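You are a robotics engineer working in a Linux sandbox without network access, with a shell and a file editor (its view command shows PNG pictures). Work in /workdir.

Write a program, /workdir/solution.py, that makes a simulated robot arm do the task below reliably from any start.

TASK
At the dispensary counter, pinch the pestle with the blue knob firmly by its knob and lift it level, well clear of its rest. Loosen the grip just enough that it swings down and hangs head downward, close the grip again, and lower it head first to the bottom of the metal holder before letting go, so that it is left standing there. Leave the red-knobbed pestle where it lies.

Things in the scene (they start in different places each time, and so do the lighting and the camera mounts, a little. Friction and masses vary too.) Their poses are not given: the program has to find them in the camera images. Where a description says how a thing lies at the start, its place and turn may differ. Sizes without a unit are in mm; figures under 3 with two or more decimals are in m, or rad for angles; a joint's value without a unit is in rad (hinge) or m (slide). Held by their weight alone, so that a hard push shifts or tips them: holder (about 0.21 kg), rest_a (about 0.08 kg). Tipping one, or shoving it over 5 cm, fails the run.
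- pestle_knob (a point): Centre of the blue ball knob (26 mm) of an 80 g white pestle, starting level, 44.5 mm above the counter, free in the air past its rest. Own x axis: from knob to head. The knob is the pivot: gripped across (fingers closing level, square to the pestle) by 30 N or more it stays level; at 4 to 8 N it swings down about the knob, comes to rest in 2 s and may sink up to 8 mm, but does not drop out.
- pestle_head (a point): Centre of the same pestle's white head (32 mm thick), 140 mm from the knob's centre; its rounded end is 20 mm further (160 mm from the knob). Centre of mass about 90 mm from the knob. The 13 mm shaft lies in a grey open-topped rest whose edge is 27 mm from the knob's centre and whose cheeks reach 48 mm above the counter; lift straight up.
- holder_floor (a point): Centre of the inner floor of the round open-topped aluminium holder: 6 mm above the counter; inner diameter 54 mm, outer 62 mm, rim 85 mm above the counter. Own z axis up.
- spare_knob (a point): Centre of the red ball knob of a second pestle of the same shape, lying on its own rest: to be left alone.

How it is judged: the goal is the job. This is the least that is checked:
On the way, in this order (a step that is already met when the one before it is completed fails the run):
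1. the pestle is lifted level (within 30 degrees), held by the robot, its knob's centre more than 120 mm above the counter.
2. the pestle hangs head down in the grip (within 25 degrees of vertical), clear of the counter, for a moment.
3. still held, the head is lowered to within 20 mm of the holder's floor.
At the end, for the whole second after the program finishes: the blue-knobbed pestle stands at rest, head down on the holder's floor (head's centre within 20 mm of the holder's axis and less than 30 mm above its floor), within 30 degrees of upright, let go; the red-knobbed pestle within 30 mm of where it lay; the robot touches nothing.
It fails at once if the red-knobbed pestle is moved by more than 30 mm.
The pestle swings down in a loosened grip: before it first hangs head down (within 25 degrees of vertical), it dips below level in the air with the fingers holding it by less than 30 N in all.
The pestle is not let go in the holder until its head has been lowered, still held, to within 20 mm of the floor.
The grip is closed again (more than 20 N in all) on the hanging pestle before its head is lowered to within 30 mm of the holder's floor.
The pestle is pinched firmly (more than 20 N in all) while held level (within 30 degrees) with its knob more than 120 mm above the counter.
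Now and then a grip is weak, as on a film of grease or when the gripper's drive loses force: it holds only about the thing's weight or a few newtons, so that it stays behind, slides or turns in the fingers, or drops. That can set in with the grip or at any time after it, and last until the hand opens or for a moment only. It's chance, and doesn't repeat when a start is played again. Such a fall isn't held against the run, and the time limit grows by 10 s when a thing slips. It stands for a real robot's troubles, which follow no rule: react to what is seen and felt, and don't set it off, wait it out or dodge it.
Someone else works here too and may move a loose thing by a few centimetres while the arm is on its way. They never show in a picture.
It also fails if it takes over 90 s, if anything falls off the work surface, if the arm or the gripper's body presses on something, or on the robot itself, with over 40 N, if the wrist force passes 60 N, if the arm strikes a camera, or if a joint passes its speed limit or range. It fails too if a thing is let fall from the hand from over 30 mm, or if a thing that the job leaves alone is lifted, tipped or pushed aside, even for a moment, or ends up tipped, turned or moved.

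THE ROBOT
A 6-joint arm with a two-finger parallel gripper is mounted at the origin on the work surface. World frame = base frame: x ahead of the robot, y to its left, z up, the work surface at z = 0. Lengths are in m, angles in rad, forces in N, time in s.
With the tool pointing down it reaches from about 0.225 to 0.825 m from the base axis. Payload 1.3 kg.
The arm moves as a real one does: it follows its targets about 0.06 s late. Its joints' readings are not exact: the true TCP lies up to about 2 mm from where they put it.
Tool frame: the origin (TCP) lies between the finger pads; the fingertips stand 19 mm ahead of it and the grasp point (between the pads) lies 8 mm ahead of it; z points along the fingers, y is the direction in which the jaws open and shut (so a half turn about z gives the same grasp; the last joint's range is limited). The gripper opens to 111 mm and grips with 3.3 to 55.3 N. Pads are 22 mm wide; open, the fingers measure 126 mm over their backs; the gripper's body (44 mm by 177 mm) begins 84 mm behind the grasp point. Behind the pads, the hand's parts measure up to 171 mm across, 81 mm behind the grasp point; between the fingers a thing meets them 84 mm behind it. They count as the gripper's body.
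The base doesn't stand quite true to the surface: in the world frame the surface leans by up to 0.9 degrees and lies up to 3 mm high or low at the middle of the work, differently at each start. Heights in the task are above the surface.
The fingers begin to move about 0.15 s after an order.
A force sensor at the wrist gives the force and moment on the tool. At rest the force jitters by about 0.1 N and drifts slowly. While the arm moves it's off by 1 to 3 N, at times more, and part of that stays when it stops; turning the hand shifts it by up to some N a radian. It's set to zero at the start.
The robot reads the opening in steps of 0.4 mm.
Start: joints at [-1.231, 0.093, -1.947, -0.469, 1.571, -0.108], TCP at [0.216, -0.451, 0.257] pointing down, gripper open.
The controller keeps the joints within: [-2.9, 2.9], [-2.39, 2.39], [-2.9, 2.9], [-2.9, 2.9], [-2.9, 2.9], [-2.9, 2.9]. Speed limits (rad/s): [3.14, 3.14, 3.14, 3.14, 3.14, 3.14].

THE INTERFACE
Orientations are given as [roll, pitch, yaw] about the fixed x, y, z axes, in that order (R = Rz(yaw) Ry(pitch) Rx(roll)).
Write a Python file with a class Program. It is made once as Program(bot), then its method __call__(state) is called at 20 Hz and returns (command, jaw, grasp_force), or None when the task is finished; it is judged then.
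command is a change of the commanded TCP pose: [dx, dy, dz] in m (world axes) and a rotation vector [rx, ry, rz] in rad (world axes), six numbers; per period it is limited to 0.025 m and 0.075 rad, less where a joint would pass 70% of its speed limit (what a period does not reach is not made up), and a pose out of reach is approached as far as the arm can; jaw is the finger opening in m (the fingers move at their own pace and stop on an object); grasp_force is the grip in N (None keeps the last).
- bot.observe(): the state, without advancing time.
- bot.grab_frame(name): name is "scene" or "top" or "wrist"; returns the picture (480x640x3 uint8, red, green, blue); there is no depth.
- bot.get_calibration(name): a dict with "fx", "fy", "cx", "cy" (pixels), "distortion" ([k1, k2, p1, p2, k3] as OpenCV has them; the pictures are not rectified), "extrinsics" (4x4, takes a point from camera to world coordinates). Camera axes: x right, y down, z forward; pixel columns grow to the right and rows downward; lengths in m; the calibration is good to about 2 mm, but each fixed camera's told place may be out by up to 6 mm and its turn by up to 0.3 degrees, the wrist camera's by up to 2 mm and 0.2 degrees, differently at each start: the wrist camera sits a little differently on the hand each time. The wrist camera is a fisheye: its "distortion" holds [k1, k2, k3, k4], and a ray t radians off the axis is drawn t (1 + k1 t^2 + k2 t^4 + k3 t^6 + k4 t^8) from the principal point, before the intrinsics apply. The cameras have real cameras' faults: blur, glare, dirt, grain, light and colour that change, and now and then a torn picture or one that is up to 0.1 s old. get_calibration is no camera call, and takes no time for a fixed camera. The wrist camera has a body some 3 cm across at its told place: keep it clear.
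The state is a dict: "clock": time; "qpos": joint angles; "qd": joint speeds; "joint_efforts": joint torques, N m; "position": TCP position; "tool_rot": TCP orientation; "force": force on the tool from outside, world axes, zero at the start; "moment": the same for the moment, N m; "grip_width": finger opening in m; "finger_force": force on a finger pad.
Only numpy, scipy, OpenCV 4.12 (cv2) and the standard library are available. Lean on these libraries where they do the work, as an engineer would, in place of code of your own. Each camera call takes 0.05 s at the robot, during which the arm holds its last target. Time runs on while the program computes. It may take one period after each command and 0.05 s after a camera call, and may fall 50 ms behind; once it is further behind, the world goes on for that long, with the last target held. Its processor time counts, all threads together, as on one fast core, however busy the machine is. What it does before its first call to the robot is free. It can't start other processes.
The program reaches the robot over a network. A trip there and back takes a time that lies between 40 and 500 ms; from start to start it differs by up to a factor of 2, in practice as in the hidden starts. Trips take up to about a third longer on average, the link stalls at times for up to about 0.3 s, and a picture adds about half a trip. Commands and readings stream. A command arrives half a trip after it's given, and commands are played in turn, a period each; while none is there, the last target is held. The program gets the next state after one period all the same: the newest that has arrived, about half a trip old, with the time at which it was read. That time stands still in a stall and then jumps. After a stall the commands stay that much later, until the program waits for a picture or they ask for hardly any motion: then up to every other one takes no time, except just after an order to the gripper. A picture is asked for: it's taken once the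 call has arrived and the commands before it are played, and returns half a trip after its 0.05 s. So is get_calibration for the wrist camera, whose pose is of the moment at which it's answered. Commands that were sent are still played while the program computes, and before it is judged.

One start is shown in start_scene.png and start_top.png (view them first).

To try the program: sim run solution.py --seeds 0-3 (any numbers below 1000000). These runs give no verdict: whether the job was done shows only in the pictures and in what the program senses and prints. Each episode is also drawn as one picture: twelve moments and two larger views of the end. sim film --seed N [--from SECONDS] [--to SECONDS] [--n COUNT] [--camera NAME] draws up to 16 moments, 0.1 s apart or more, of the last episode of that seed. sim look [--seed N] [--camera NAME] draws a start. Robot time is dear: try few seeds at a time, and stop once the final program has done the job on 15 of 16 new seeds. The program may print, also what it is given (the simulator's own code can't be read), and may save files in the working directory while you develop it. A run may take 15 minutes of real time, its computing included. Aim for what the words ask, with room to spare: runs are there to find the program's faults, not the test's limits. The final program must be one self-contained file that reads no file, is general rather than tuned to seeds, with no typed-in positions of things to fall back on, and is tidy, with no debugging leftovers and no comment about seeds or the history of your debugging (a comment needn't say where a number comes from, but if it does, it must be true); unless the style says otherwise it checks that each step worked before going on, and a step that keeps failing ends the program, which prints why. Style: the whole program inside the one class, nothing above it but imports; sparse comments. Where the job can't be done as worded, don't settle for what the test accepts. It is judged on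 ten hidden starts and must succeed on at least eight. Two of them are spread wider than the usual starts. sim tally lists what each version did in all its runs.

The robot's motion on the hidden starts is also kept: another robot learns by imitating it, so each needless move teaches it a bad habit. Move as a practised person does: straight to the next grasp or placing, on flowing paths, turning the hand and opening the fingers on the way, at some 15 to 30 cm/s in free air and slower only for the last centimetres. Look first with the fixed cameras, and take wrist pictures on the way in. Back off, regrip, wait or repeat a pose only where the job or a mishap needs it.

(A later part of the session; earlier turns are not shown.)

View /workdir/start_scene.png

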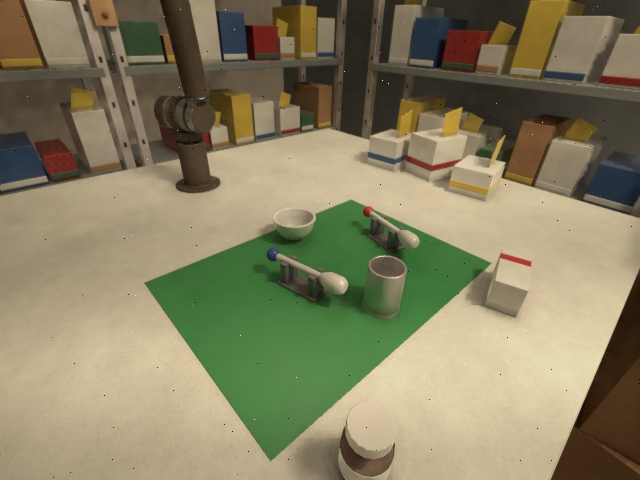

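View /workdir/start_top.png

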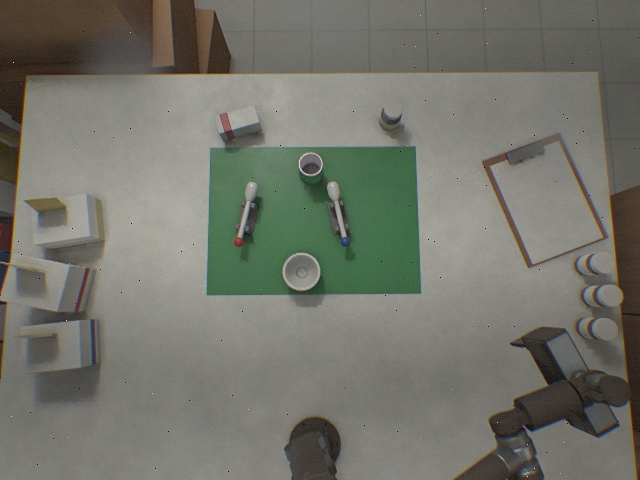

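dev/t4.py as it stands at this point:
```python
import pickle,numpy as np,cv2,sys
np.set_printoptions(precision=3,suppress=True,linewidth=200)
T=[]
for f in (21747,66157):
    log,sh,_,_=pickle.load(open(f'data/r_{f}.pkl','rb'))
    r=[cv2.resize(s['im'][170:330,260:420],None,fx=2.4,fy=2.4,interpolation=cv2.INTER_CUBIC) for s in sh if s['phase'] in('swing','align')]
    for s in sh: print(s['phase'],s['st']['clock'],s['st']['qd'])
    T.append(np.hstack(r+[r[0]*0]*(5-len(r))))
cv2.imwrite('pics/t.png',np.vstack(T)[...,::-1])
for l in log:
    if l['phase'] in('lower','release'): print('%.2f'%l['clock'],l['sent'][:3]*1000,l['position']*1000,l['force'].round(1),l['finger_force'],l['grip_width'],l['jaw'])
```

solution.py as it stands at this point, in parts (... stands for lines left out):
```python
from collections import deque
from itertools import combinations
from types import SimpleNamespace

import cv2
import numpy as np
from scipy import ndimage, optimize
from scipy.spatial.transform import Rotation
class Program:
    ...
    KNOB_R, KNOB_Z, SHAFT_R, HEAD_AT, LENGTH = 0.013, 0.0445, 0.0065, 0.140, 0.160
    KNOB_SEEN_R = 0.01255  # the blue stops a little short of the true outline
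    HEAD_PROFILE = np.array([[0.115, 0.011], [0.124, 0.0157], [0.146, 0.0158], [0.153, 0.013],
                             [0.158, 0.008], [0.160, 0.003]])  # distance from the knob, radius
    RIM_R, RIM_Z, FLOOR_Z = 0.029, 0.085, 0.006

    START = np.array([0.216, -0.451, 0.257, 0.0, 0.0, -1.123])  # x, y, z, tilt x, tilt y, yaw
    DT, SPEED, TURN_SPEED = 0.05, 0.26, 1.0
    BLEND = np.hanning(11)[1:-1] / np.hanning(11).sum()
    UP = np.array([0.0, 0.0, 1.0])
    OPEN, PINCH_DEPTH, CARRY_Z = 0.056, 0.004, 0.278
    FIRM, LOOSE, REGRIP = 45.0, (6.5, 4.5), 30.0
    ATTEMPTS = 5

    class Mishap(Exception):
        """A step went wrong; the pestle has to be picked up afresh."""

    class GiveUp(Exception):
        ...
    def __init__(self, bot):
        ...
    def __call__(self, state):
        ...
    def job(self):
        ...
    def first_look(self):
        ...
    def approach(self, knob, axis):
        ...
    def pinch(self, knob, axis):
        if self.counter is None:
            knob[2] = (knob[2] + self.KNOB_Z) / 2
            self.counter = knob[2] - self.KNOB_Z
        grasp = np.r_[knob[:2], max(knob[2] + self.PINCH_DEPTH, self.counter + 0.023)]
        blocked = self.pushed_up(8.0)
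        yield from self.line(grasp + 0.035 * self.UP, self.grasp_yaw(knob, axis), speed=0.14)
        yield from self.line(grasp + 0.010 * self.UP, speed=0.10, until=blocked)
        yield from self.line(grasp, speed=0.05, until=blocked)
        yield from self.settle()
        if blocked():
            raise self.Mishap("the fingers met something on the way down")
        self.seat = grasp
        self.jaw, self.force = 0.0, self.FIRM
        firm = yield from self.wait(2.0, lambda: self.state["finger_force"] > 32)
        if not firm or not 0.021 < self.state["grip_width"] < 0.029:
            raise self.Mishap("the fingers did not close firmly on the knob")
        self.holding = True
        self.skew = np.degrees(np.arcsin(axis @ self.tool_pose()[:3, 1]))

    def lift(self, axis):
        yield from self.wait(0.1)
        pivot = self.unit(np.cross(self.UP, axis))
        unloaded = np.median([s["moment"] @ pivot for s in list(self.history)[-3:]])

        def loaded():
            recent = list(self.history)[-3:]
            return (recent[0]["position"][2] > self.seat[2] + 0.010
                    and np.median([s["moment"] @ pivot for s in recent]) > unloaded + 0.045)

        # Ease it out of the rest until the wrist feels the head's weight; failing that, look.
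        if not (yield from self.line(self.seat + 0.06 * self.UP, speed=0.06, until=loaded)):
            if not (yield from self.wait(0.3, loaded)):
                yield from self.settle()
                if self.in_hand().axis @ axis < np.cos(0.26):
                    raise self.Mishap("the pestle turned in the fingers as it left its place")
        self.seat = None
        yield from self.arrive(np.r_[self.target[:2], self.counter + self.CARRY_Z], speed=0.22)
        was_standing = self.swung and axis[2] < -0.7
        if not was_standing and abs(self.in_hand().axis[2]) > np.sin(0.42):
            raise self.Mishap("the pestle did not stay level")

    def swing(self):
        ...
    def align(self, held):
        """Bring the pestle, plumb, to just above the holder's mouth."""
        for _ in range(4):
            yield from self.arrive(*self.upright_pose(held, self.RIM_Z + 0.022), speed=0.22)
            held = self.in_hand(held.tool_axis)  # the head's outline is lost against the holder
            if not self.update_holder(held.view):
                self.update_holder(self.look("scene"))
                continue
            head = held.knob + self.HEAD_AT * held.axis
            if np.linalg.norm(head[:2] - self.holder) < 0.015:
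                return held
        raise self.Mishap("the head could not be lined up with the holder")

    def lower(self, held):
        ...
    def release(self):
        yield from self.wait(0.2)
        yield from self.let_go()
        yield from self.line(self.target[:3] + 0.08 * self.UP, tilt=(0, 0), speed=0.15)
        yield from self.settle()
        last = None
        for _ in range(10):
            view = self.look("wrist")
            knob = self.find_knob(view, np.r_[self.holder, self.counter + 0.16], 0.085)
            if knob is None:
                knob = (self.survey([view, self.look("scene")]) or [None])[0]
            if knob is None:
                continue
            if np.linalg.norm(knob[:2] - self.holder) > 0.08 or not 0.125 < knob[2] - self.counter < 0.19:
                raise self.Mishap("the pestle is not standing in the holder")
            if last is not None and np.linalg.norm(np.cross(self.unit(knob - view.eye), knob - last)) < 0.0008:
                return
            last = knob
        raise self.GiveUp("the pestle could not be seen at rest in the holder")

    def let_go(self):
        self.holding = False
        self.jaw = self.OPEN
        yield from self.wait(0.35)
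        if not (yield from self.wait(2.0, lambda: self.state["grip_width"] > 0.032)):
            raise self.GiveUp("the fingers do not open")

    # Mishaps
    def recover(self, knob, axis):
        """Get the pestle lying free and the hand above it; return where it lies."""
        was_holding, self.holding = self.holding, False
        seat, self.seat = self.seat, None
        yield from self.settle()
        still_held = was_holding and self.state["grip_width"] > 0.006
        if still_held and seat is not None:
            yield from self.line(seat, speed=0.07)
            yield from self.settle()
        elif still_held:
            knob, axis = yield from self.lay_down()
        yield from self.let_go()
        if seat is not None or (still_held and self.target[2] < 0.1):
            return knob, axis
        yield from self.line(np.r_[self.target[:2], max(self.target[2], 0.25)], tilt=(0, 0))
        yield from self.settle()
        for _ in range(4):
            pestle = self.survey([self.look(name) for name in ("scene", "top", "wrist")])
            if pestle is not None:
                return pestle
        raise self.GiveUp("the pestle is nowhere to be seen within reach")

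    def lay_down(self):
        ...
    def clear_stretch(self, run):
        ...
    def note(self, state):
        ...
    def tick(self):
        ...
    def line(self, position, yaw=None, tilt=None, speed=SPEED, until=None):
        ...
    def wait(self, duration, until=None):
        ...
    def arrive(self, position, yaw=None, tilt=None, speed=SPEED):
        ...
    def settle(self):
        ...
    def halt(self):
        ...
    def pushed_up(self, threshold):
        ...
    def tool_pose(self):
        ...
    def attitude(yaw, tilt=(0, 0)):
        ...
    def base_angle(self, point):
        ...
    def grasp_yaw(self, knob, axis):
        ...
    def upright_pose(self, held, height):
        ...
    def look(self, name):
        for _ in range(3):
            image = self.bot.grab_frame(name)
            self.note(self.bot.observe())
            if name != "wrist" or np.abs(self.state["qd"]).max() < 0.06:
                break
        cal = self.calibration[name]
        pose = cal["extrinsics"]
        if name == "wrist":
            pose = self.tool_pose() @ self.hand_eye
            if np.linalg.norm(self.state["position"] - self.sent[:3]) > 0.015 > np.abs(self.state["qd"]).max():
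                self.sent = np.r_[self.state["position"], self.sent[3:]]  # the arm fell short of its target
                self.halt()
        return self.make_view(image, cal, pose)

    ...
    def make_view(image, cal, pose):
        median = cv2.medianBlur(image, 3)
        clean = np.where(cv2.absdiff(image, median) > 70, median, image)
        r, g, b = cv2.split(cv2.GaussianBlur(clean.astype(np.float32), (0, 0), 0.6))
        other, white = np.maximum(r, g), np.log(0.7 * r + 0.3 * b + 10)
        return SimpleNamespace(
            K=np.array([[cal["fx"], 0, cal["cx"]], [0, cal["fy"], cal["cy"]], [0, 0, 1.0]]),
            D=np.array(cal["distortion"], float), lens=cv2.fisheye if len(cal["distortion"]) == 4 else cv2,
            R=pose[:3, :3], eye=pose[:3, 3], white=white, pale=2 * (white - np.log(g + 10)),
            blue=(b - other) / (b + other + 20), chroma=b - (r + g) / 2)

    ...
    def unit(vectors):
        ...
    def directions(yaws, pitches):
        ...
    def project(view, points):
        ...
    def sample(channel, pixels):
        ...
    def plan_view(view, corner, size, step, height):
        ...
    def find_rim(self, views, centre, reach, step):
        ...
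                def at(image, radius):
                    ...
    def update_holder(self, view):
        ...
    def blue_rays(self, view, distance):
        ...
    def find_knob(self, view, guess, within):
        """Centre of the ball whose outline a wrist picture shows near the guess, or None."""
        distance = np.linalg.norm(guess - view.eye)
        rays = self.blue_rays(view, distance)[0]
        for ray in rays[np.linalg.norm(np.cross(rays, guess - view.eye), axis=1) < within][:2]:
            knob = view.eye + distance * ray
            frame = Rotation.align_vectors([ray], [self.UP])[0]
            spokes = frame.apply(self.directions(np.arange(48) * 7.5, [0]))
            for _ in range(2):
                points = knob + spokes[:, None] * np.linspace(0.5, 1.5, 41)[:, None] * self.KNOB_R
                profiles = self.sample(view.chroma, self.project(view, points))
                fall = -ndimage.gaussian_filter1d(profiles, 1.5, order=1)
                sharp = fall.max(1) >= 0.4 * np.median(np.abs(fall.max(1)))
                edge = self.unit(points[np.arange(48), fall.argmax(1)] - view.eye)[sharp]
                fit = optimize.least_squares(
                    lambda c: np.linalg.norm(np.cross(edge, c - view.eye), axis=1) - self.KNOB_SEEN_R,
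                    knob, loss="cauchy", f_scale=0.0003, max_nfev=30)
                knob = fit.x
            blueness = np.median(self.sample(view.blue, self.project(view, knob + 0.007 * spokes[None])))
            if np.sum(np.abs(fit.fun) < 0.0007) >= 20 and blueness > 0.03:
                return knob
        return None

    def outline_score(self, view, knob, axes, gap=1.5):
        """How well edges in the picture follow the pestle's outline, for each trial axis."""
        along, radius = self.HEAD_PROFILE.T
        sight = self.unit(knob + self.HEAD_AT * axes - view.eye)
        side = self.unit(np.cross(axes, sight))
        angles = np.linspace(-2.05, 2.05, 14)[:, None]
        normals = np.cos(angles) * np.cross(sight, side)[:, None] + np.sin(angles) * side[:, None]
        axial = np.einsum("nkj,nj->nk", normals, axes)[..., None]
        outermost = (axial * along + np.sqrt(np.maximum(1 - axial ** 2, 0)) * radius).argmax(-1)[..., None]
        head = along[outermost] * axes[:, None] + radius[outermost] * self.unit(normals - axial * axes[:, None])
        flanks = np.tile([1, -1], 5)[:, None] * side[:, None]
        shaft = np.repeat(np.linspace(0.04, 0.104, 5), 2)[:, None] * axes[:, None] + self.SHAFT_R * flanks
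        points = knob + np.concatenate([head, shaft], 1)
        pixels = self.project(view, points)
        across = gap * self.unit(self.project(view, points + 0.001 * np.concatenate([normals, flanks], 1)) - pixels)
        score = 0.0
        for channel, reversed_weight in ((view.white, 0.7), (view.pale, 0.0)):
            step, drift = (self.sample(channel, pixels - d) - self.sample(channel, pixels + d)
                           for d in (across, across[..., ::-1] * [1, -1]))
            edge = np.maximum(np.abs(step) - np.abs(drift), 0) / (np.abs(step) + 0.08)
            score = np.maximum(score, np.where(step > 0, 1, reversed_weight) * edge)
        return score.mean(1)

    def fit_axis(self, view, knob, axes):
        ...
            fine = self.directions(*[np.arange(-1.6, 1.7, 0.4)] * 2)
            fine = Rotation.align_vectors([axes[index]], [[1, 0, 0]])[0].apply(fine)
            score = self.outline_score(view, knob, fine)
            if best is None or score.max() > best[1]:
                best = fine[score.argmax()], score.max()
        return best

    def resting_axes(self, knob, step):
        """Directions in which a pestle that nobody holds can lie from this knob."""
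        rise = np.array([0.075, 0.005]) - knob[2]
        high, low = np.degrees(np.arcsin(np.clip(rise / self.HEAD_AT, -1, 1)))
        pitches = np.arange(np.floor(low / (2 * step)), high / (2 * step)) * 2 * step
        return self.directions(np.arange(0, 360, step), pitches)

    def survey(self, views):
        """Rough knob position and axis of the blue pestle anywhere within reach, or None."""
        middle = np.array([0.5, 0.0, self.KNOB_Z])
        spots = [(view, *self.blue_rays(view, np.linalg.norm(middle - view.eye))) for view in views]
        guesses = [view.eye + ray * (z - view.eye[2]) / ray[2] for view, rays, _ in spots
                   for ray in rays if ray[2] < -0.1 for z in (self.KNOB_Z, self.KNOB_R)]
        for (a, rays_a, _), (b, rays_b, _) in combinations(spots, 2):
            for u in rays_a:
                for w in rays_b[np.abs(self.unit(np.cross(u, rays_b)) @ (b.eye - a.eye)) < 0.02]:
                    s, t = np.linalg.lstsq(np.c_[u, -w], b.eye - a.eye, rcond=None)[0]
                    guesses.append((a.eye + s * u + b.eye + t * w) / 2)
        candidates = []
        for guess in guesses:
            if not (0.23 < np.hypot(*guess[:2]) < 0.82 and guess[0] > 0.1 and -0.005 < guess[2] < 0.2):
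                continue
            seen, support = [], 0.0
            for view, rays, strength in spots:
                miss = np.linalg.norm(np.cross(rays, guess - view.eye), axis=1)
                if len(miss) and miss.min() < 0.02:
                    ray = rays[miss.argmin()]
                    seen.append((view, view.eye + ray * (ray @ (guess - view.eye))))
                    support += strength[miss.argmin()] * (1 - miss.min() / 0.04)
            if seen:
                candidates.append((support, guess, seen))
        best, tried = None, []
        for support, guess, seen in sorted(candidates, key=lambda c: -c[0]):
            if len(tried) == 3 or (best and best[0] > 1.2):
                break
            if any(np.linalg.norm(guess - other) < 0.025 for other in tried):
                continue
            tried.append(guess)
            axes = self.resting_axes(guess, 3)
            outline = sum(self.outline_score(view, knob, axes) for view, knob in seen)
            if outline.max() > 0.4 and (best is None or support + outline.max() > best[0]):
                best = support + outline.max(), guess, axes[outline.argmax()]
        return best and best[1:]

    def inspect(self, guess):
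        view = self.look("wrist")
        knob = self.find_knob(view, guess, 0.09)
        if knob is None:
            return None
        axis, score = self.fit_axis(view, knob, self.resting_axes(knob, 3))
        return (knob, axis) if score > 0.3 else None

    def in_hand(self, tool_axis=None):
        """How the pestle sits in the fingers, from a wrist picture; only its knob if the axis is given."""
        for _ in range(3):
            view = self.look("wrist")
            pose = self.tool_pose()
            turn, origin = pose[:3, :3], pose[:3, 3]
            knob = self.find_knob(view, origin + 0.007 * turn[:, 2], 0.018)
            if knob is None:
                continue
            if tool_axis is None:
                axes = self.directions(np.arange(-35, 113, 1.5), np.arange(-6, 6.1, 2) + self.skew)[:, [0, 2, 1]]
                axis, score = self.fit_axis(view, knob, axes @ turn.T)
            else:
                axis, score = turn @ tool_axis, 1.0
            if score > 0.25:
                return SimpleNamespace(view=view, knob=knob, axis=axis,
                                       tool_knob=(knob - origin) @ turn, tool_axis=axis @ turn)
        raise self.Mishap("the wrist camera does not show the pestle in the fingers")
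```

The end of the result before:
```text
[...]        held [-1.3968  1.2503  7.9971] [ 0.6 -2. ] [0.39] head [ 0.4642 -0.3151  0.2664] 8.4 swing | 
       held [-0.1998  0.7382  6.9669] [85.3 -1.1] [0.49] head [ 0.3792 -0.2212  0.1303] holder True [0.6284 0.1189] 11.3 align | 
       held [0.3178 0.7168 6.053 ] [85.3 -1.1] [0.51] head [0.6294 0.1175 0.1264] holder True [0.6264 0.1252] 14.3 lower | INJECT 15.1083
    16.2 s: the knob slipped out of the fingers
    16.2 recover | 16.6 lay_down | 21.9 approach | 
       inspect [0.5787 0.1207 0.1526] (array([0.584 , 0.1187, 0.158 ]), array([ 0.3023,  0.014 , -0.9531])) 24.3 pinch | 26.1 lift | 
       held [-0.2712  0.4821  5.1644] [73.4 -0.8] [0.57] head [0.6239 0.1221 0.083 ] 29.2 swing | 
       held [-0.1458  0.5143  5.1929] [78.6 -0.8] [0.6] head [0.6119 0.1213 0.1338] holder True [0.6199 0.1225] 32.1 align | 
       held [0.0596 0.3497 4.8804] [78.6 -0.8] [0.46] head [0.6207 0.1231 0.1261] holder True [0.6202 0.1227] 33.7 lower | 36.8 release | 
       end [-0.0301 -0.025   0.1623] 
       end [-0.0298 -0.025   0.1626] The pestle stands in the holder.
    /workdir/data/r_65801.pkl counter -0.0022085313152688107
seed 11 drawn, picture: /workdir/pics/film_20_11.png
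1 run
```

```bash
cd /workdir; sim film --seed 8 --from 6 --to 16 --n 16; cat > dev/t4.py <<'E'
import pickle,numpy as np,cv2,sys
log,sh,_,_=pickle.load(open(f'data/r_22686.pkl','rb'))
for i,s in enumerate(sh):print(i,s['phase'],s['st']['clock'])
w=[s for s in sh if len(s['cal']['distortion'])==4]
r=[s['im'] for s in (w[2],w[3],w[4],w[5],w[-2],w[-1])]
cv2.imwrite('pics/t.png',np.vstack([np.hstack(r[:3]),np.hstack(r[3:])])[...,::-1])
log,sh,_,_=pickle.load(open(f'data/r_3116.pkl','rb'))
cv2.imwrite('pics/s.png',np.hstack([s['im'] for s in sh[3:6]])[...,::-1])
E
python3 dev/t4.py
```

View /workdir/pics/t.png

View /workdir/pics/s.png

```text
picture: /workdir/pics/part_0_8.png
0  0.85
1  1.5083
2 approach 5.45
3 lift 10.7583
4 approach 18.7167
5 lift 24.25
6 swing 27.4167
7 align 30.5333
8 align 31.225
9 align 32.4
10 align 33.0
11 align 34.075
12 align 34.7083
13 align 35.8417
14 align 36.4167
15 approach 44.9167
16 lift 50.5083
17 swing 53.675
18 align 56.8583
19 release 62.775
20 release 63.3
```

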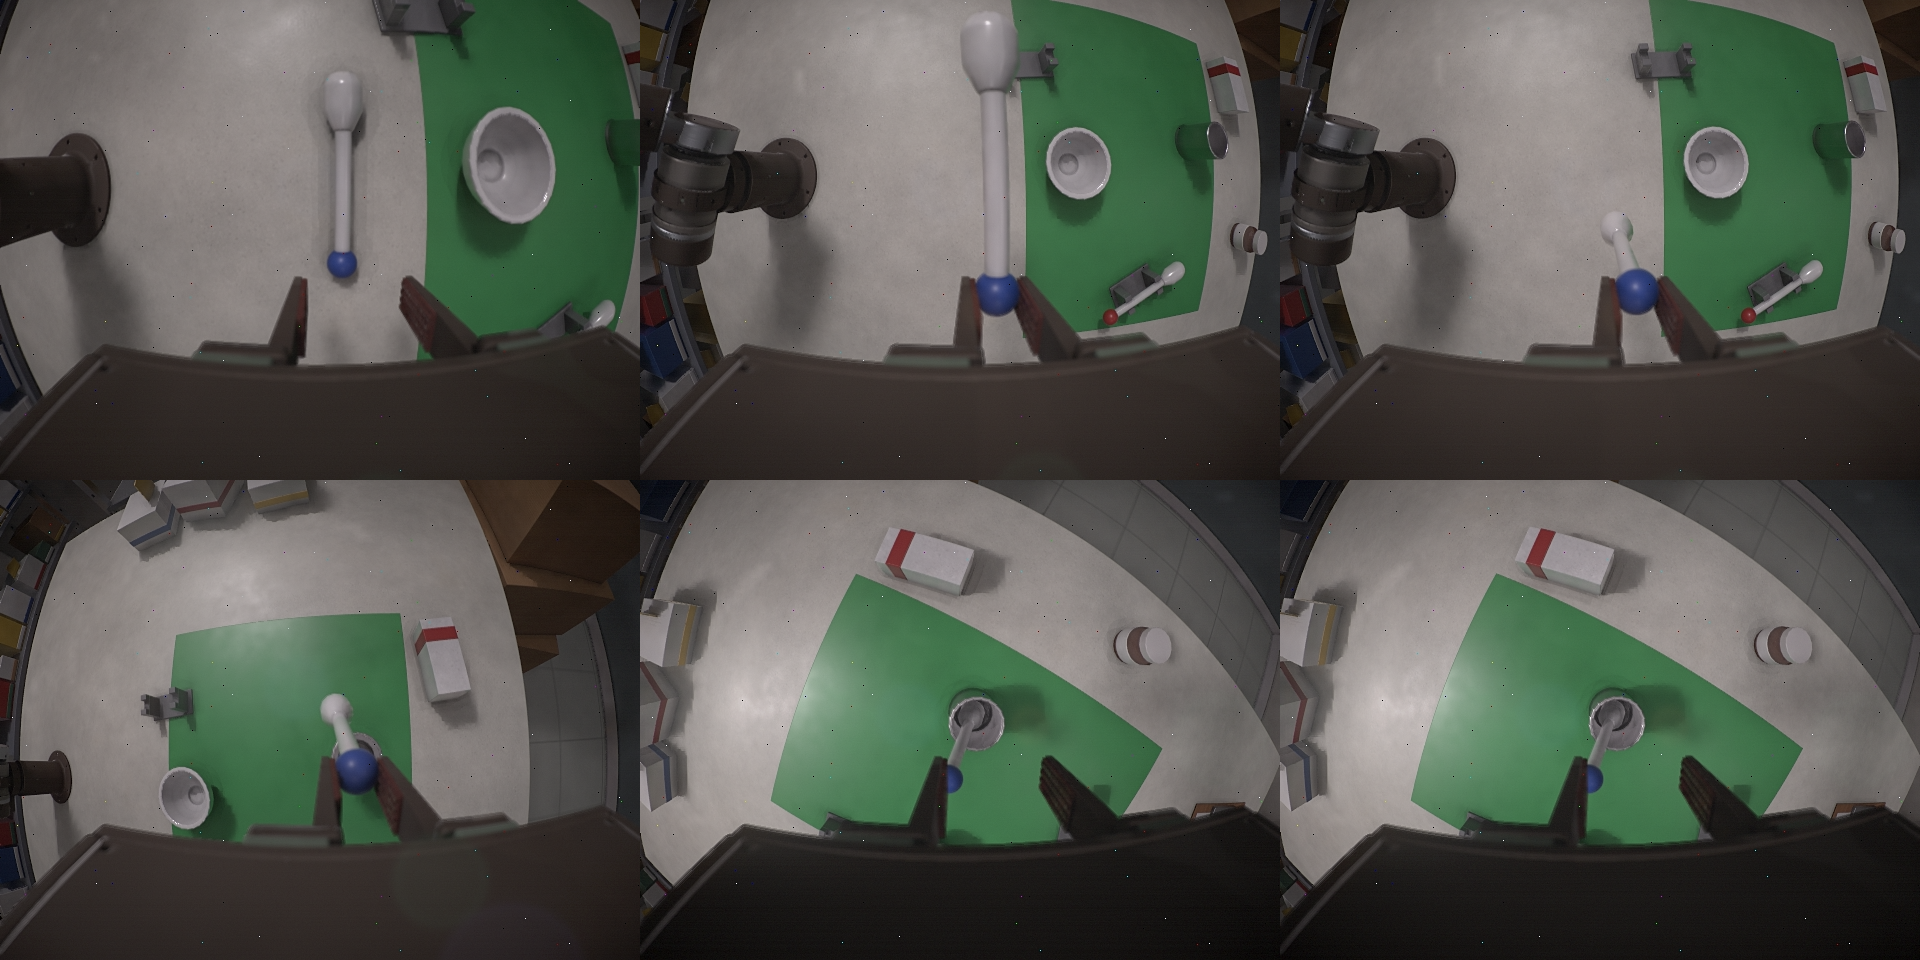

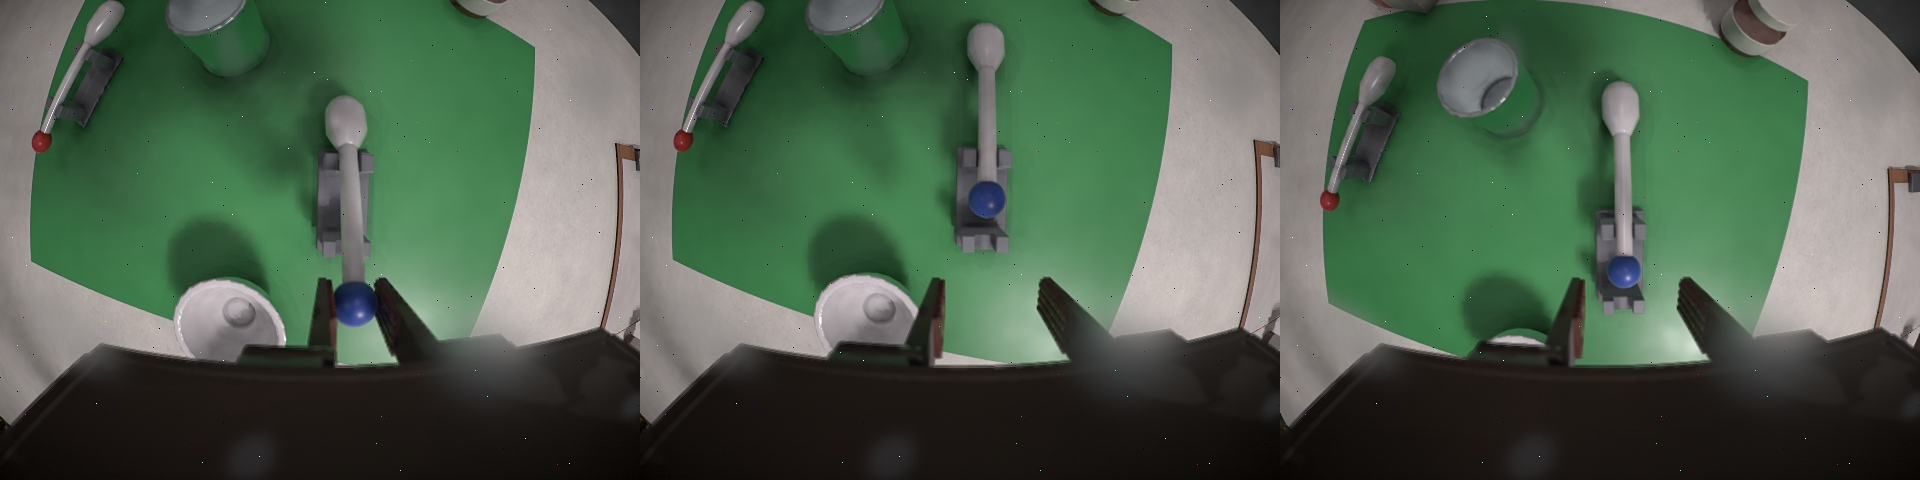

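View /workdir/pics/part_0_8.png

```bash
cd /workdir; cat > dev/t5.py <<'E'
import pickle,numpy as np,cv2,sys
np.set_printoptions(precision=3,suppress=True,linewidth=200)
log,sh,_,_=pickle.load(open(f'data/r_3116.pkl','rb'))
for l in log:
    if 5.6<l['clock']<11.5: print(l['phase'],'%.2f'%l['clock'],(l['sent'][:3]*1000).round(),(l['position']*1000).round(1),l['force'].round(1),round(l['moment']@[-.228,.974,0],3),round(l['finger_force'],1),l['grip_width'],l['jaw'])
E
python3 dev/t5.py
```

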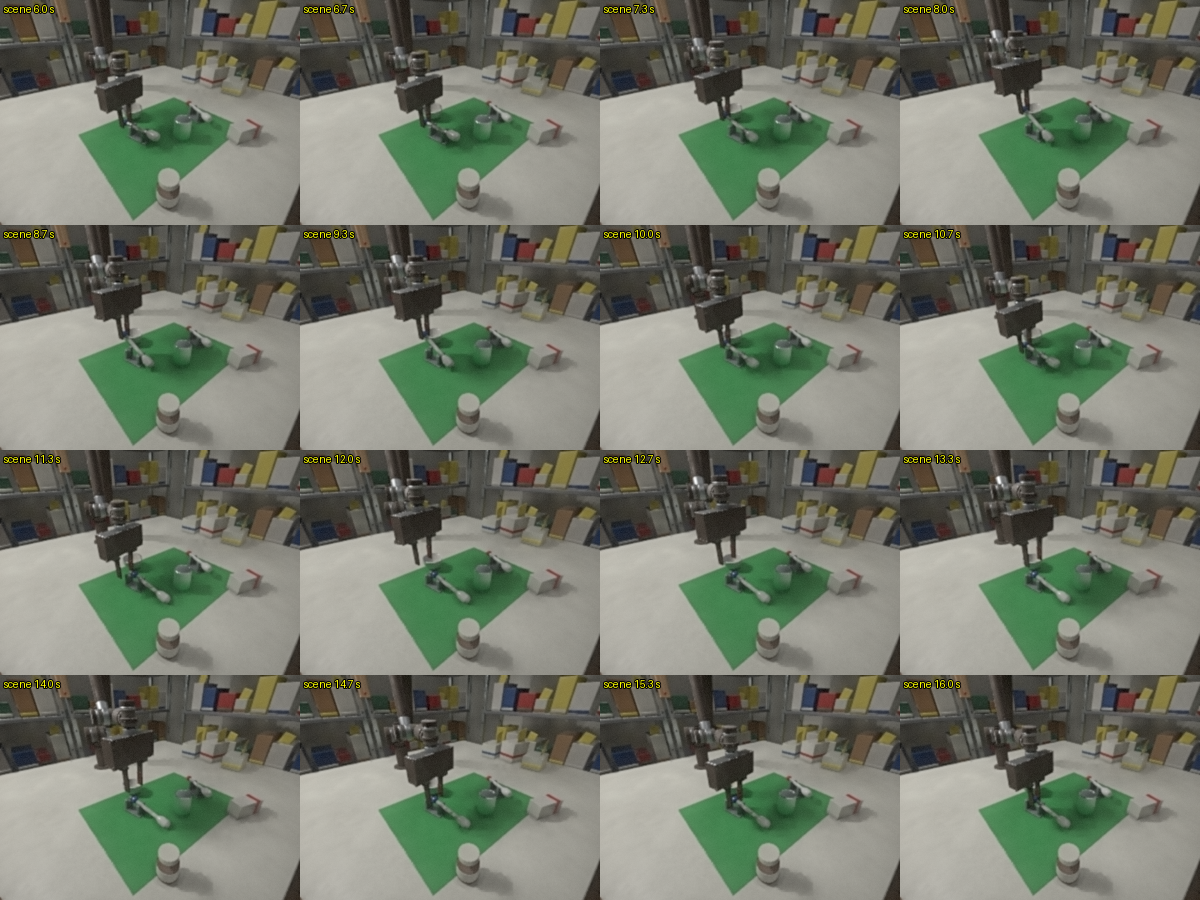

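```text
pinch 5.64 [ 479. -117.   49.] [ 479.  -116.8   50.1] [ 1.7  0.6 -0.7] 0.008 0.0 0.05597 0.0
pinch 5.70 [ 479. -117.   49.] [ 479.2 -116.6   49.9] [ 1.9  0.5 -1. ] 0.01 0.0 0.05597 0.0
pinch 5.75 [ 479. -117.   49.] [ 479.2 -116.5   49.7] [ 1.9  0.4 -1. ] -0.007 0.0 0.05597 0.0
pinch 5.80 [ 479. -117.   49.] [ 479.3 -116.4   49.8] [ 2.1  0.8 -0.8] -0.008 0.0 0.05597 0.0
pinch 5.85 [ 479. -117.   49.] [ 479.3 -116.3   49.8] [ 2.   0.4 -0.6] 0.01 0.0 0.054812 0.0
pinch 5.90 [ 479. -117.   49.] [ 479.3 -116.3   49.7] [ 1.9  0.6 -0.7] 0.011 0.0 0.049408 0.0
pinch 5.95 [ 479. -117.   49.] [ 479.3 -116.3   49.8] [ 2.   0.4 -0.6] 0.004 0.0 0.04246 0.0
pinch 5.99 [ 479. -117.   49.] [ 479.3 -116.3   49.7] [ 2.   0.2 -0.8] 0.002 0.0 0.036284000000000004 0.0
pinch 6.04 [ 479. -117.   49.] [ 479.3 -116.2   49.7] [ 1.7  0.3 -0.7] 0.01 0.0 0.028564 0.0
lift 6.10 [ 479. -117.   49.] [ 479.3 -116.3   49.8] [ 1.9  0.2 -0.6] -0.014 45.0 0.025476 0.0
lift 6.15 [ 479. -117.   49.] [ 479.3 -116.3   49.8] [ 2.   0.2 -0.7] -0.005 45.0 0.025476 0.0
lift 6.20 [ 479. -117.   49.] [ 479.3 -116.3   49.7] [ 2.   0.3 -0.6] 0.002 45.0 0.025476 0.0
lift 6.25 [ 479. -117.   49.] [ 479.3 -116.3   49.8] [ 1.9  0.2 -0.7] -0.005 45.0 0.025476 0.0
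lift 6.30 [ 479. -117.   50.] [ 479.3 -116.3   49.8] [ 2.   0.2 -0.6] -0.003 45.0 0.025476 0.0
lift 6.33 [ 479. -117.   51.] [ 479.3 -116.3   49.8] [ 2.1  0.3 -0.6] 0.004 45.0 0.025476 0.0
lift 6.38 [ 479. -117.   53.] [ 479.3 -116.3   49.8] [ 2.   0.3 -0.6] -0.017 45.0 0.025476 0.0
lift 6.42 [ 479. -117.   55.] [ 479.3 -116.3   49.8] [ 2.   0.2 -0.7] 0.014 45.0 0.025476 0.0
lift 6.47 [ 479. -117.   58.] [ 479.3 -116.3   49.8] [ 2.   0.2 -0.6] 0.005 45.0 0.025476 0.0
lift 6.55 [ 479. -117.   61.] [ 479.3 -116.3   49.8] [ 2.   0.2 -0.7] -0.001 45.0 0.025476 0.0
lift 6.60 [ 479. -117.   64.] [ 479.3 -116.3   49.8] [ 1.9  0.1 -0.6] -0.009 45.0 0.025476 0.0
lift 6.65 [ 479. -117.   67.] [ 479.3 -116.3   49.8] [ 1.9  0.1 -0.7] -0.011 45.0 0.025476 0.0
lift 6.70 [ 479. -117.   70.] [ 479.3 -116.3   49.8] [ 2.   0.2 -0.8] -0.017 45.0 0.025476 0.0
lift 6.72 [ 479. -117.   73.] [ 479.3 -116.3   49.7] [ 2.3 -0.  -0.4] -0.029 45.0 0.025476 0.0
lift 6.73 [ 479. -117.   76.] [ 479.2 -116.2   49.7] [ 2.4  0.1 -0.3] -0.063 45.0 0.025476 0.0
lift 6.78 [ 479. -117.   79.] [ 478.6 -115.9   49.5] [2.5 0.3 0.5] -0.098 45.0 0.025476 0.0
lift 6.88 [ 479. -117.   82.] [ 476.7 -115.4   51.5] [ 1.7 -0.4 -1.1] -0.034 45.0 0.025476 0.0
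lift 6.95 [ 479. -117.   85.] [ 476.1 -115.2   56. ] [ 2.3  0.6 -0. ] -0.067 45.0 0.025476 0.0
lift 7.00 [ 479. -117.   88.] [ 475.5 -114.9   59. ] [ 2.2  1.1 -0.9] -0.01 45.0 0.025476 0.0
lift 7.05 [ 479. -117.   91.] [ 475.8 -114.6   62.5] [ 2.5  1.5 -1.5] -0.026 45.0 0.025476 0.0
lift 7.10 [ 479. -117.   94.] [ 476.7 -114.5   66.5] [ 1.9  1.5 -0.8] -0.024 45.0 0.025476 0.0
lift 7.15 [ 479. -117.   97.] [ 477.4 -114.6   70.3] [ 2.2  0.6 -0.2] -0.052 45.0 0.025476 0.0
lift 7.21 [ 479. -117.  100.] [ 478.  -114.8   74.4] [ 1.3  0.7 -0.9] -0.056 45.0 0.025476 0.0
lift 7.26 [ 479. -117.  103.] [ 478.2 -115.2   77.8] [ 1.9  0.3 -2.1] -0.04 45.0 0.025476 0.0
lift 7.30 [ 479. -117.  105.] [ 478.4 -115.3   80.6] [ 2.6  0.5 -1.8] -0.048 45.0 0.025476 0.0
lift 7.35 [ 479. -117.  107.] [ 478.6 -115.5   83.8] [ 1.9  0.6 -1.8] -0.059 45.0 0.025476 0.0
lift 7.41 [ 479. -117.  108.] [ 478.7 -115.7   87.5] [ 0.9 -0.1 -1.4] -0.041 45.0 0.025476 0.0
lift 7.46 [ 479. -117.  109.] [ 478.8 -115.8   90.6] [ 1.7  0.6 -0.4] -0.029 45.0 0.025476 0.0
lift 7.48 [ 479. -117.  109.] [ 478.8 -115.8   92.2] [1.8 1.2 0. ] -0.026 45.0 0.025476 0.0
lift 7.52 [ 479. -117.  109.] [ 478.9 -115.8   94.2] [2.6 0.6 0. ] -0.047 45.0 0.025476 0.0
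lift 7.57 [ 479. -117.  109.] [ 478.9 -115.9   97.2] [ 2.2  0.8 -0.4] -0.051 45.0 0.025476 0.0
lift 7.65 [ 479. -117.  109.] [ 479.  -116.   102.2] [ 1.9  1.4 -1. ] -0.036 45.0 0.025476 0.0
lift 7.69 [ 479. -117.  109.] [ 479.1 -116.   104.4] [ 2.   0.2 -0.8] -0.047 45.0 0.025476 0.0
lift 7.74 [ 479. -117.  109.] [ 479.2 -116.1  106.6] [ 2.4  0.9 -0.4] -0.049 45.0 0.025476 0.0
lift 7.81 [ 479. -117.  109.] [ 479.2 -116.1  108.5] [ 2.4  0.7 -0.3] -0.033 45.0 0.025476 0.0
lift 7.86 [ 479. -117.  109.] [ 479.2 -116.1  109.3] [ 2.   0.7 -0.8] -0.043 45.0 0.025476 0.0
recover 7.87 [ 479. -117.  109.] [ 479.2 -116.1  109.3] [ 2.1  0.8 -0.7] -0.039 45.0 0.025476 0.0
recover 8.46 [ 479. -117.  109.] [ 479.  -116.1  109.5] [ 2.2  0.4 -0.9] -0.056 45.0 0.025476 0.0
recover 8.51 [ 479. -117.  109.] [ 479.  -116.1  109.5] [ 2.1  0.4 -1. ] -0.046 45.0 0.025476 0.0
recover 8.61 [ 479. -117.  109.] [ 479.  -116.1  109.5] [ 2.1  0.4 -0.9] -0.027 45.0 0.025476 0.0
recover 8.64 [ 479. -117.  109.] [ 479.  -116.1  109.5] [ 2.   0.3 -0.9] -0.044 45.0 0.025476 0.0
recover 8.69 [ 479. -117.  109.] [ 479.  -116.1  109.5] [ 2.2  0.3 -0.9] -0.03 45.0 0.025476 0.0
recover 8.76 [ 479. -117.  109.] [ 479.  -116.1  109.5] [ 2.1  0.5 -1. ] -0.054 45.0 0.025476 0.0
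recover 8.81 [ 479. -117.  109.] [ 479.  -116.1  109.5] [ 2.1  0.5 -0.9] -0.046 45.0 0.025476 0.0
recover 8.82 [ 479. -117.  109.] [ 479.  -116.1  109.5] [ 1.9  0.5 -1.1] -0.019 45.0 0.025476 0.0
recover 8.85 [ 479. -117.  109.] [ 479.1 -116.2  109.6] [ 2.1  0.5 -1.2] -0.041 45.0 0.025476 0.0
recover 8.90 [ 479. -117.  108.] [ 479.4 -116.2  109.8] [ 2.3  0.8 -1. ] -0.023 45.0 0.025476 0.0
recover 8.98 [ 479. -117.  107.] [ 479.4 -116.2  109.8] [ 2.1  0.7 -1. ] -0.024 45.0 0.025476 0.0
recover 9.06 [ 479. -117.  105.] [ 479.4 -116.2  109.8] [ 2.2  0.6 -0.9] -0.044 45.0 0.025476 0.0
recover 9.11 [ 479. -117.  102.] [ 479.4 -116.2  109.8] [ 2.2  0.6 -0.9] -0.029 45.0 0.025476 0.0
recover 9.16 [ 479. -117.   99.] [ 479.4 -116.2  109.8] [ 2.2  0.5 -0.9] -0.037 45.0 0.025476 0.0
recover 9.21 [ 479. -117.   96.] [ 479.4 -116.2  109.8] [ 2.1  0.6 -1.1] -0.026 45.0 0.025476 0.0
recover 9.25 [ 479. -117.   92.] [ 479.4 -116.2  109.8] [ 2.   0.7 -1. ] -0.025 45.0 0.025476 0.0
recover 9.30 [ 479. -117.   89.] [ 479.4 -116.2  109.8] [ 2.1  0.7 -0.9] -0.026 45.0 0.025476 0.0
recover 9.34 [ 479. -117.   86.] [ 479.5 -116.2  109.8] [ 2.   0.7 -1.3] -0.011 45.0 0.025476 0.0
recover 9.39 [ 479. -117.   82.] [ 480.5 -116.5  110.5] [ 2.3  0.7 -0.8] 0.008 45.0 0.025476 0.0
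recover 9.44 [ 479. -117.   79.] [ 482.1 -117.   110.7] [ 2.5  0.7 -1. ] -0.072 45.0 0.025476 0.0
recover 9.49 [ 479. -117.   76.] [ 482.6 -117.3  108.7] [ 1.2  1.6 -0.9] -0.009 45.0 0.025476 0.0
recover 9.55 [ 479. -117.   72.] [ 482.8 -117.4  105.1] [ 0.9  1.  -0.4] -0.046 45.0 0.025476 0.0
recover 9.60 [ 479. -117.   69.] [ 482.3 -117.2  100.9] [2.4 1.3 0.2] -0.054 45.0 0.025476 0.0
recover 9.65 [ 479. -117.   66.] [ 481.4 -116.9   96.5] [ 1.5 -0.1 -1. ] -0.042 45.0 0.025476 0.0
recover 9.70 [ 479. -117.   62.] [ 481.1 -116.7   92.9] [ 1.5  0.1 -0.3] -0.026 45.0 0.025476 0.0
recover 9.75 [ 479. -117.   59.] [ 480.8 -116.6   89.1] [2.8 0.6 0.2] -0.044 45.0 0.025476 0.0
recover 9.81 [ 479. -117.   56.] [ 480.2 -116.5   84.4] [ 2.5 -0.   0.2] -0.016 45.0 0.025476 0.0
recover 9.86 [ 479. -117.   54.] [ 480.  -116.3   80.7] [ 2.2  0.2 -0.1] -0.038 45.0 0.025476 0.0
recover 9.90 [ 479. -117.   52.] [ 479.8 -116.3   77.7] [ 2.4  0.2 -0.5] -0.012 45.0 0.025476 0.0
recover 9.95 [ 479. -117.   50.] [ 479.7 -116.3   74.1] [2.5 0.8 0.2] -0.015 45.0 0.025476 0.0
recover 10.00 [ 479. -117.   49.] [ 479.5 -116.2   70.6] [ 2.   0.1 -0.8] -0.012 45.0 0.025476 0.0
recover 10.05 [ 479. -117.   49.] [ 479.4 -116.2   67.2] [ 2.2  0.7 -0.8] -0.008 45.0 0.025476 0.0
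recover 10.10 [ 479. -117.   49.] [ 479.5 -116.5   64. ] [1.2 0.7 0.3] 0.075 45.0 0.025476 0.0
recover 10.15 [ 479. -117.   49.] [ 479.2 -116.8   60.6] [ 1.8  0.5 -0.3] -0.004 45.0 0.025476 0.056
recover 10.18 [ 479. -117.   49.] [ 478.8 -116.9   58.2] [ 1.3  0.4 -0.6] 0.002 3.3 0.025476 0.056
recover 10.23 [ 479. -117.   49.] [ 478.3 -116.7   55.8] [ 1.6  0.6 -1. ] 0.053 3.3 0.025476 0.056
recover 10.31 [ 479. -117.   49.] [ 479.4 -117.1   53.8] [2.7 0.9 0. ] -0.034 3.3 0.025476 0.056
recover 10.36 [ 479. -117.   49.] [ 479.  -116.9   51.6] [ 2.   0.7 -0.9] -0.036 3.3 0.025476 0.056
recover 10.40 [ 479. -117.   49.] [ 478.8 -116.8   50.4] [ 1.8  1.1 -0.6] 0.002 3.3 0.025476 0.056
recover 10.45 [ 479. -117.   49.] [ 478.8 -116.8   49.8] [1.4 0.5 0. ] 0.058 3.3 0.025476 0.056
recover 10.46 [ 479. -117.   49.] [ 478.8 -116.9   49.7] [1.2 0.7 0.4] 0.092 3.3 0.025476 0.056
recover 10.49 [ 479. -117.   49.] [ 479.  -117.    49.8] [ 1.3  0.5 -0.1] 0.056 3.3 0.025476 0.056
recover 10.54 [ 479. -117.   49.] [ 479.3 -116.9   49.9] [1.4 0.5 0.7] 0.002 45.0 0.024318 0.056
recover 10.65 [ 479. -117.   49.] [ 479.  -116.7   49.6] [ 1.9  0.7 -0.4] 0.007 0.0 0.02895 0.056
approach 10.68 [ 479. -117.   49.] [ 479.  -116.7   49.5] [ 1.7  0.6 -0.5] 0.021 0.0 0.032038 0.056
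approach 10.72 [ 479. -117.   50.] [ 479.3 -116.8   49.8] [ 2.1  0.2 -0.3] -0.016 0.0 0.038986 0.056
approach 10.79 [ 479. -117.   53.] [ 479.  -116.6   49.5] [ 2.   0.5 -0.8] -0.004 0.0 0.049408 0.056
approach 10.86 [ 479. -117.   57.] [ 479.3 -116.7   49.8] [ 2.   0.3 -0.4] -0.022 0.0 0.054426 0.056
approach 10.91 [ 479. -117.   64.] [ 479.1 -116.6   49.6] [ 1.6  0.2 -0.9] 0.005 0.0 0.055584 0.056
approach 10.96 [ 479. -117.   72.] [ 479.1 -116.6   49.7] [ 1.7  0.4 -0.6] -0.005 0.0 0.05597 0.056
approach 11.01 [ 479. -117.   82.] [ 479.2 -116.7   49.8] [ 2.2  0.4 -0.4] -0.002 0.0 0.05597 0.056
approach 11.02 [ 479. -117.   92.] [ 479.2 -116.7   49.7] [ 2.2  0.6 -0.5] -0.005 0.0 0.05597 0.056
approach 11.02 [ 479. -117.  100.] [ 479.2 -116.7   49.7] [ 2.2  0.6 -0.5] -0.005 0.0 0.05597 0.056
approach 11.02 [ 479. -117.  107.] [ 479.2 -116.7   49.7] [ 2.2  0.6 -0.5] -0.005 0.0 0.05597 0.056
approach 11.02 [ 479. -117.  111.] [ 479.2 -116.7   49.7] [ 2.2  0.6 -0.5] -0.005 0.0 0.05597 0.056
approach 11.23 [ 479. -117.  114.] [ 476.7 -115.7   49.1] [ 1.2  0.7 -1.7] 0.016 0.0 0.05597 0.056
approach 11.28 [ 479. -117.  115.] [ 476.7 -116.    52.3] [2.2 1.6 0.9] 0.036 0.0 0.05597 0.056
approach 11.32 [ 479. -117.  115.] [ 477.7 -116.3   54.2] [3.2 0.1 1.6] -0.094 0.0 0.05597 0.056
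approach 11.37 [ 479. -117.  115.] [ 476.3 -115.9   53.6] [ 1.4 -0.1 -1.4] 0.048 0.0 0.05597 0.056
```

```bash
cd /workdir; python3 - <<'E'
s=open('solution.py').read()
def rep(a,b):
    global s
    assert s.count(a)==1,a
    s=s.replace(a,b)
rep("""        if not (yield from self.line(self.seat + 0.06 * self.UP, speed=0.06, until=loaded)):
            if not (yield from self.wait(0.3, loaded)):
                yield from self.settle()
                if self.in_hand().axis @ axis < np.cos(0.26):
                    raise self.Mishap("the pestle turned in the fingers as it left its place")
""","""        yield from self.line(self.seat + 0.038 * self.UP, speed=0.045, until=loaded)
        if not (yield from self.wait(0.6, loaded)) and self.in_hand().axis @ axis < np.cos(0.21):
            raise self.Mishap("the pestle turned in the fingers as it left its place")
""")
rep("self.seat[2] + 0.010","self.seat[2] + 0.008")
rep("np.sin(0.42)","np.sin(0.38)")
rep("""            knob[2] = (knob[2] + self.KNOB_Z) / 2
            self.counter = knob[2] - self.KNOB_Z
""","""            self.counter = np.clip((knob[2] - self.KNOB_Z) / 2, -0.005, 0.005)
            knob[2] = self.counter + self.KNOB_Z
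""")
rep("""                self.update_holder(self.look("scene"))
""","""                self.update_holder(self.look("scene"))
                held = self.in_hand()
""")
rep("""        yield from self.let_go()
        yield from self.line(self.target[:3] + 0.08""","""        yield from self.let_go(self.WIDE)
        yield from self.line(self.target[:3] + 0.08""")
rep("    def let_go(self):\n        self.holding = False\n        self.jaw = self.OPEN","    def let_go(self, opening=OPEN):\n        self.holding = False\n        self.jaw = opening")
rep("OPEN, PINCH_DEPTH, CARRY_Z = 0.056, 0.004","OPEN, WIDE, PINCH_DEPTH, CARRY_Z = 0.056, 0.095, 0.004")
rep("not 0.125 < knob[2] - self.counter < 0.19","not 0.115 < knob[2] - self.counter < 0.19")
rep("""self.state["grip_width"] > 0.006
        if still""","""self.state["grip_width"] > 0.006 and self.state["finger_force"] > 0.2
        if still""")
rep("""np.arange(np.floor(low / (2 * step)), high / (2 * step)) * 2 * step
        return self.directions(np.arange(0, 360, step), pitches)""","""np.arange(np.floor(low / 6), np.floor(high / 6) + 1) * 6
        return self.directions(np.arange(0, 360, 3), pitches)""")
rep("def resting_axes(self, knob, step)","def resting_axes(self, knob)")
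s=s.replace("resting_axes(guess, 3)","resting_axes(guess)").replace("resting_axes(knob, 3)","resting_axes(knob)")
rep("""                sharp = fall.max(1) >= 0.4 * np.median(np.abs(fall.max(1)))
""","""                strength = np.maximum(fall.max(1), 0)
                sharp = strength >= 0.4 * np.median(strength)
""")
rep("""            if np.linalg.norm(self.state["position"] - self.sent[:3]) > 0.015 > np.abs(self.state["qd"]).max():
                self.sent = np.r_[self.state["position"], self.sent[3:]]  # the arm fell short of its target
""","""            if calm and np.linalg.norm(self.state["position"] - self.sent[:3]) > 0.015:
                self.sent = np.r_[self.state["position"], self.sent[3:]]  # the arm fell short of its target
""")
rep("""            if name != "wrist" or np.abs(self.state["qd"]).max() < 0.06:
""","""            calm = np.abs(self.state["qd"]).max() < 0.06
            if calm or name != "wrist":
""")
rep("chroma=b - (r + g) / 2)","chroma=b - (r + g) / 2, clear=np.ones_like(r))")
rep("        return score.mean(1)","        return (score * self.sample(view.clear, pixels)).mean(1)")
rep("""            if tool_axis is None:
""","""            if tool_axis is None:
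                fingers = np.array(list(product((-0.014, 0.014), (-0.025, 0.025), (-0.03, 0.022))))
                outline = cv2.convexHull(self.project(view, origin + fingers @ turn.T).astype(np.int32))
                cv2.fillConvexPoly(view.clear, outline, 0)
""")
rep("import combinations","import combinations, product")
open('solution.py','w').write(s)
E
cat > dev/t6.py <<'E'
import sys;sys.path.insert(0,'.')
from solution import *
import pickle,glob
np.set_printoptions(precision=1,suppress=True,linewidth=200)
P=Program(None);P.skew=0
def one(im,cal,pose,st,tag):
    v=P.make_view(im,cal,pose);P.look=lambda n:v;P.state=st
    try: h=P.in_hand()
    except Exception as e: print(tag,e);return
    a=h.tool_axis;R=P.tool_pose()[:3,:3]
    axes=P.directions(np.arange(-35,113,1.5),np.arange(-6,6.1,2))[:,[0,2,1]];sc=P.outline_score(v,h.knob,axes@R.T)
    print(tag,h.tool_knob*1000,np.degrees([np.arctan2(a[2],a[0]),a[1]]),'%.2f'%P.outline_score(v,h.knob,h.axis[None])[0],'rival %.2f'%sc[axes@a<np.cos(.12)].max())
for f in sys.argv[1:] or sorted(glob.glob('data/r_*')):
    log,sh,_,_=pickle.load(open(f,'rb'))
    for s in sh:
        if s['phase'] in('lift','swing'): one(s['im'],s['cal'],s['pose'],s['st'],f+' '+s['phase'])
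for f in glob.glob('data/p1_*'):
    for s in pickle.load(open(f,'rb'))[1]:
        if s['n']=='wrist' and s['tag'] in('level','hang'): one(s['im'],s['cal'],s['cal']['extrinsics'],s['st2'],f+s['tag'])
E
python3 dev/t6.py
```

```text
data/r_21747.pkl lift [-0.4  0.5  5.2] [ 1.7 -2.4] 0.47 rival 0.34
data/r_21747.pkl swing [ 0.7 -0.   4.6] [85.7 -0.6] 0.67 rival 0.34
data/r_22686.pkl lift [0.2 0.8 5.1] [92.5 -0.4] 0.35 rival 0.26
data/r_22686.pkl lift [4.5 1.  9.2] [ 0.3 -2. ] 0.40 rival 0.34
data/r_22686.pkl swing [ 4.5  1.1 11.1] [84.4 -0.7] 0.33 rival 0.21
data/r_22686.pkl lift [-2.   0.9  9.9] [ 1.4 -1.2] 0.81 rival 0.49
data/r_22686.pkl swing [-1.8  0.9 10.7] [85.1 -0.2] 0.66 rival 0.22
data/r_3116.pkl lift [-0.1 -0.5  4. ] [33.9  0.5] 0.74 rival 0.43
data/r_3116.pkl lift [ 0.4 -0.3  1.6] [16.7  0. ] 0.68 rival 0.41
data/r_3116.pkl swing [ 2.  -0.7  0.3] [76.2 -2.4] 0.40 rival 0.39
data/r_3445.pkl lift [ 1.5 -1.6  3.5] [6.2 0.4] 0.54 rival 0.39
data/r_3445.pkl lift [ 0.8 -1.  10.6] [0.6 0.8] 0.80 rival 0.42
data/r_3445.pkl swing [ 1.5 -1.  11.4] [85.3 -0.1] 0.59 rival 0.21
data/r_45057.pkl lift [-1.   0.   4.2] [1.  0.4] 0.76 rival 0.43
data/r_45057.pkl swing [-1.5  0.   4.6] [85.7 -0. ] 0.50 rival 0.35
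data/r_65801.pkl lift [-1.4  1.3  8. ] [ 0.6 -2. ] 0.39 rival 0.30
data/r_65801.pkl swing [-0.2  0.7  7. ] [85.3 -1.1] 0.46 rival 0.34
data/r_65801.pkl lift [-0.3  0.5  5.2] [73.4 -0.8] 0.58 rival 0.32
data/r_65801.pkl swing [-0.1  0.5  5.2] [79.  -0.4] 0.56 rival 0.44
data/r_66157.pkl lift [-3.5  2.1  8.6] [-2.1 -2. ] 0.71 rival 0.43
data/r_66157.pkl swing [-1.1  1.2  5.6] [86.9 -0.4] 0.47 rival 0.39
data/r_69160.pkl lift [-1.9  0.9  5.5] [ 1.  -0.4] 0.80 rival 0.49
data/r_69160.pkl swing [-1.7  0.9  6.2] [84.3 -0.2] 0.62 rival 0.37
data/p1_101.pkllevel [2.9 0.1 8.5] [ 9.2 -4. ] 0.62 rival 0.46
data/p1_101.pklhang [ 2.2  0.5 10.7] [93.9 -2.3] 0.54 rival 0.35
data/p1_105.pkllevel [ 4.6 -0.1 13.7] [ 2.5 -0.4] 0.65 rival 0.47
data/p1_105.pklhang [ 4.2  0.2 17. ] [89.9 -1.4] 0.68 rival 0.37
data/p1_64.pkllevel [ 0.1 -1.8  5.4] [ 5.1 -0.4] 0.70 rival 0.49
data/p1_64.pklhang [-0.  -1.8 11.4] [93.7 -0.1] 0.49 rival 0.38
data/p1_152.pkllevel [-0.8  1.2 13.1] [ 1.3 -2.4] 0.57 rival 0.42
data/p1_152.pklhang [ 1.1  0.5 10.4] [94.9 -1.2] 0.48 rival 0.36
```

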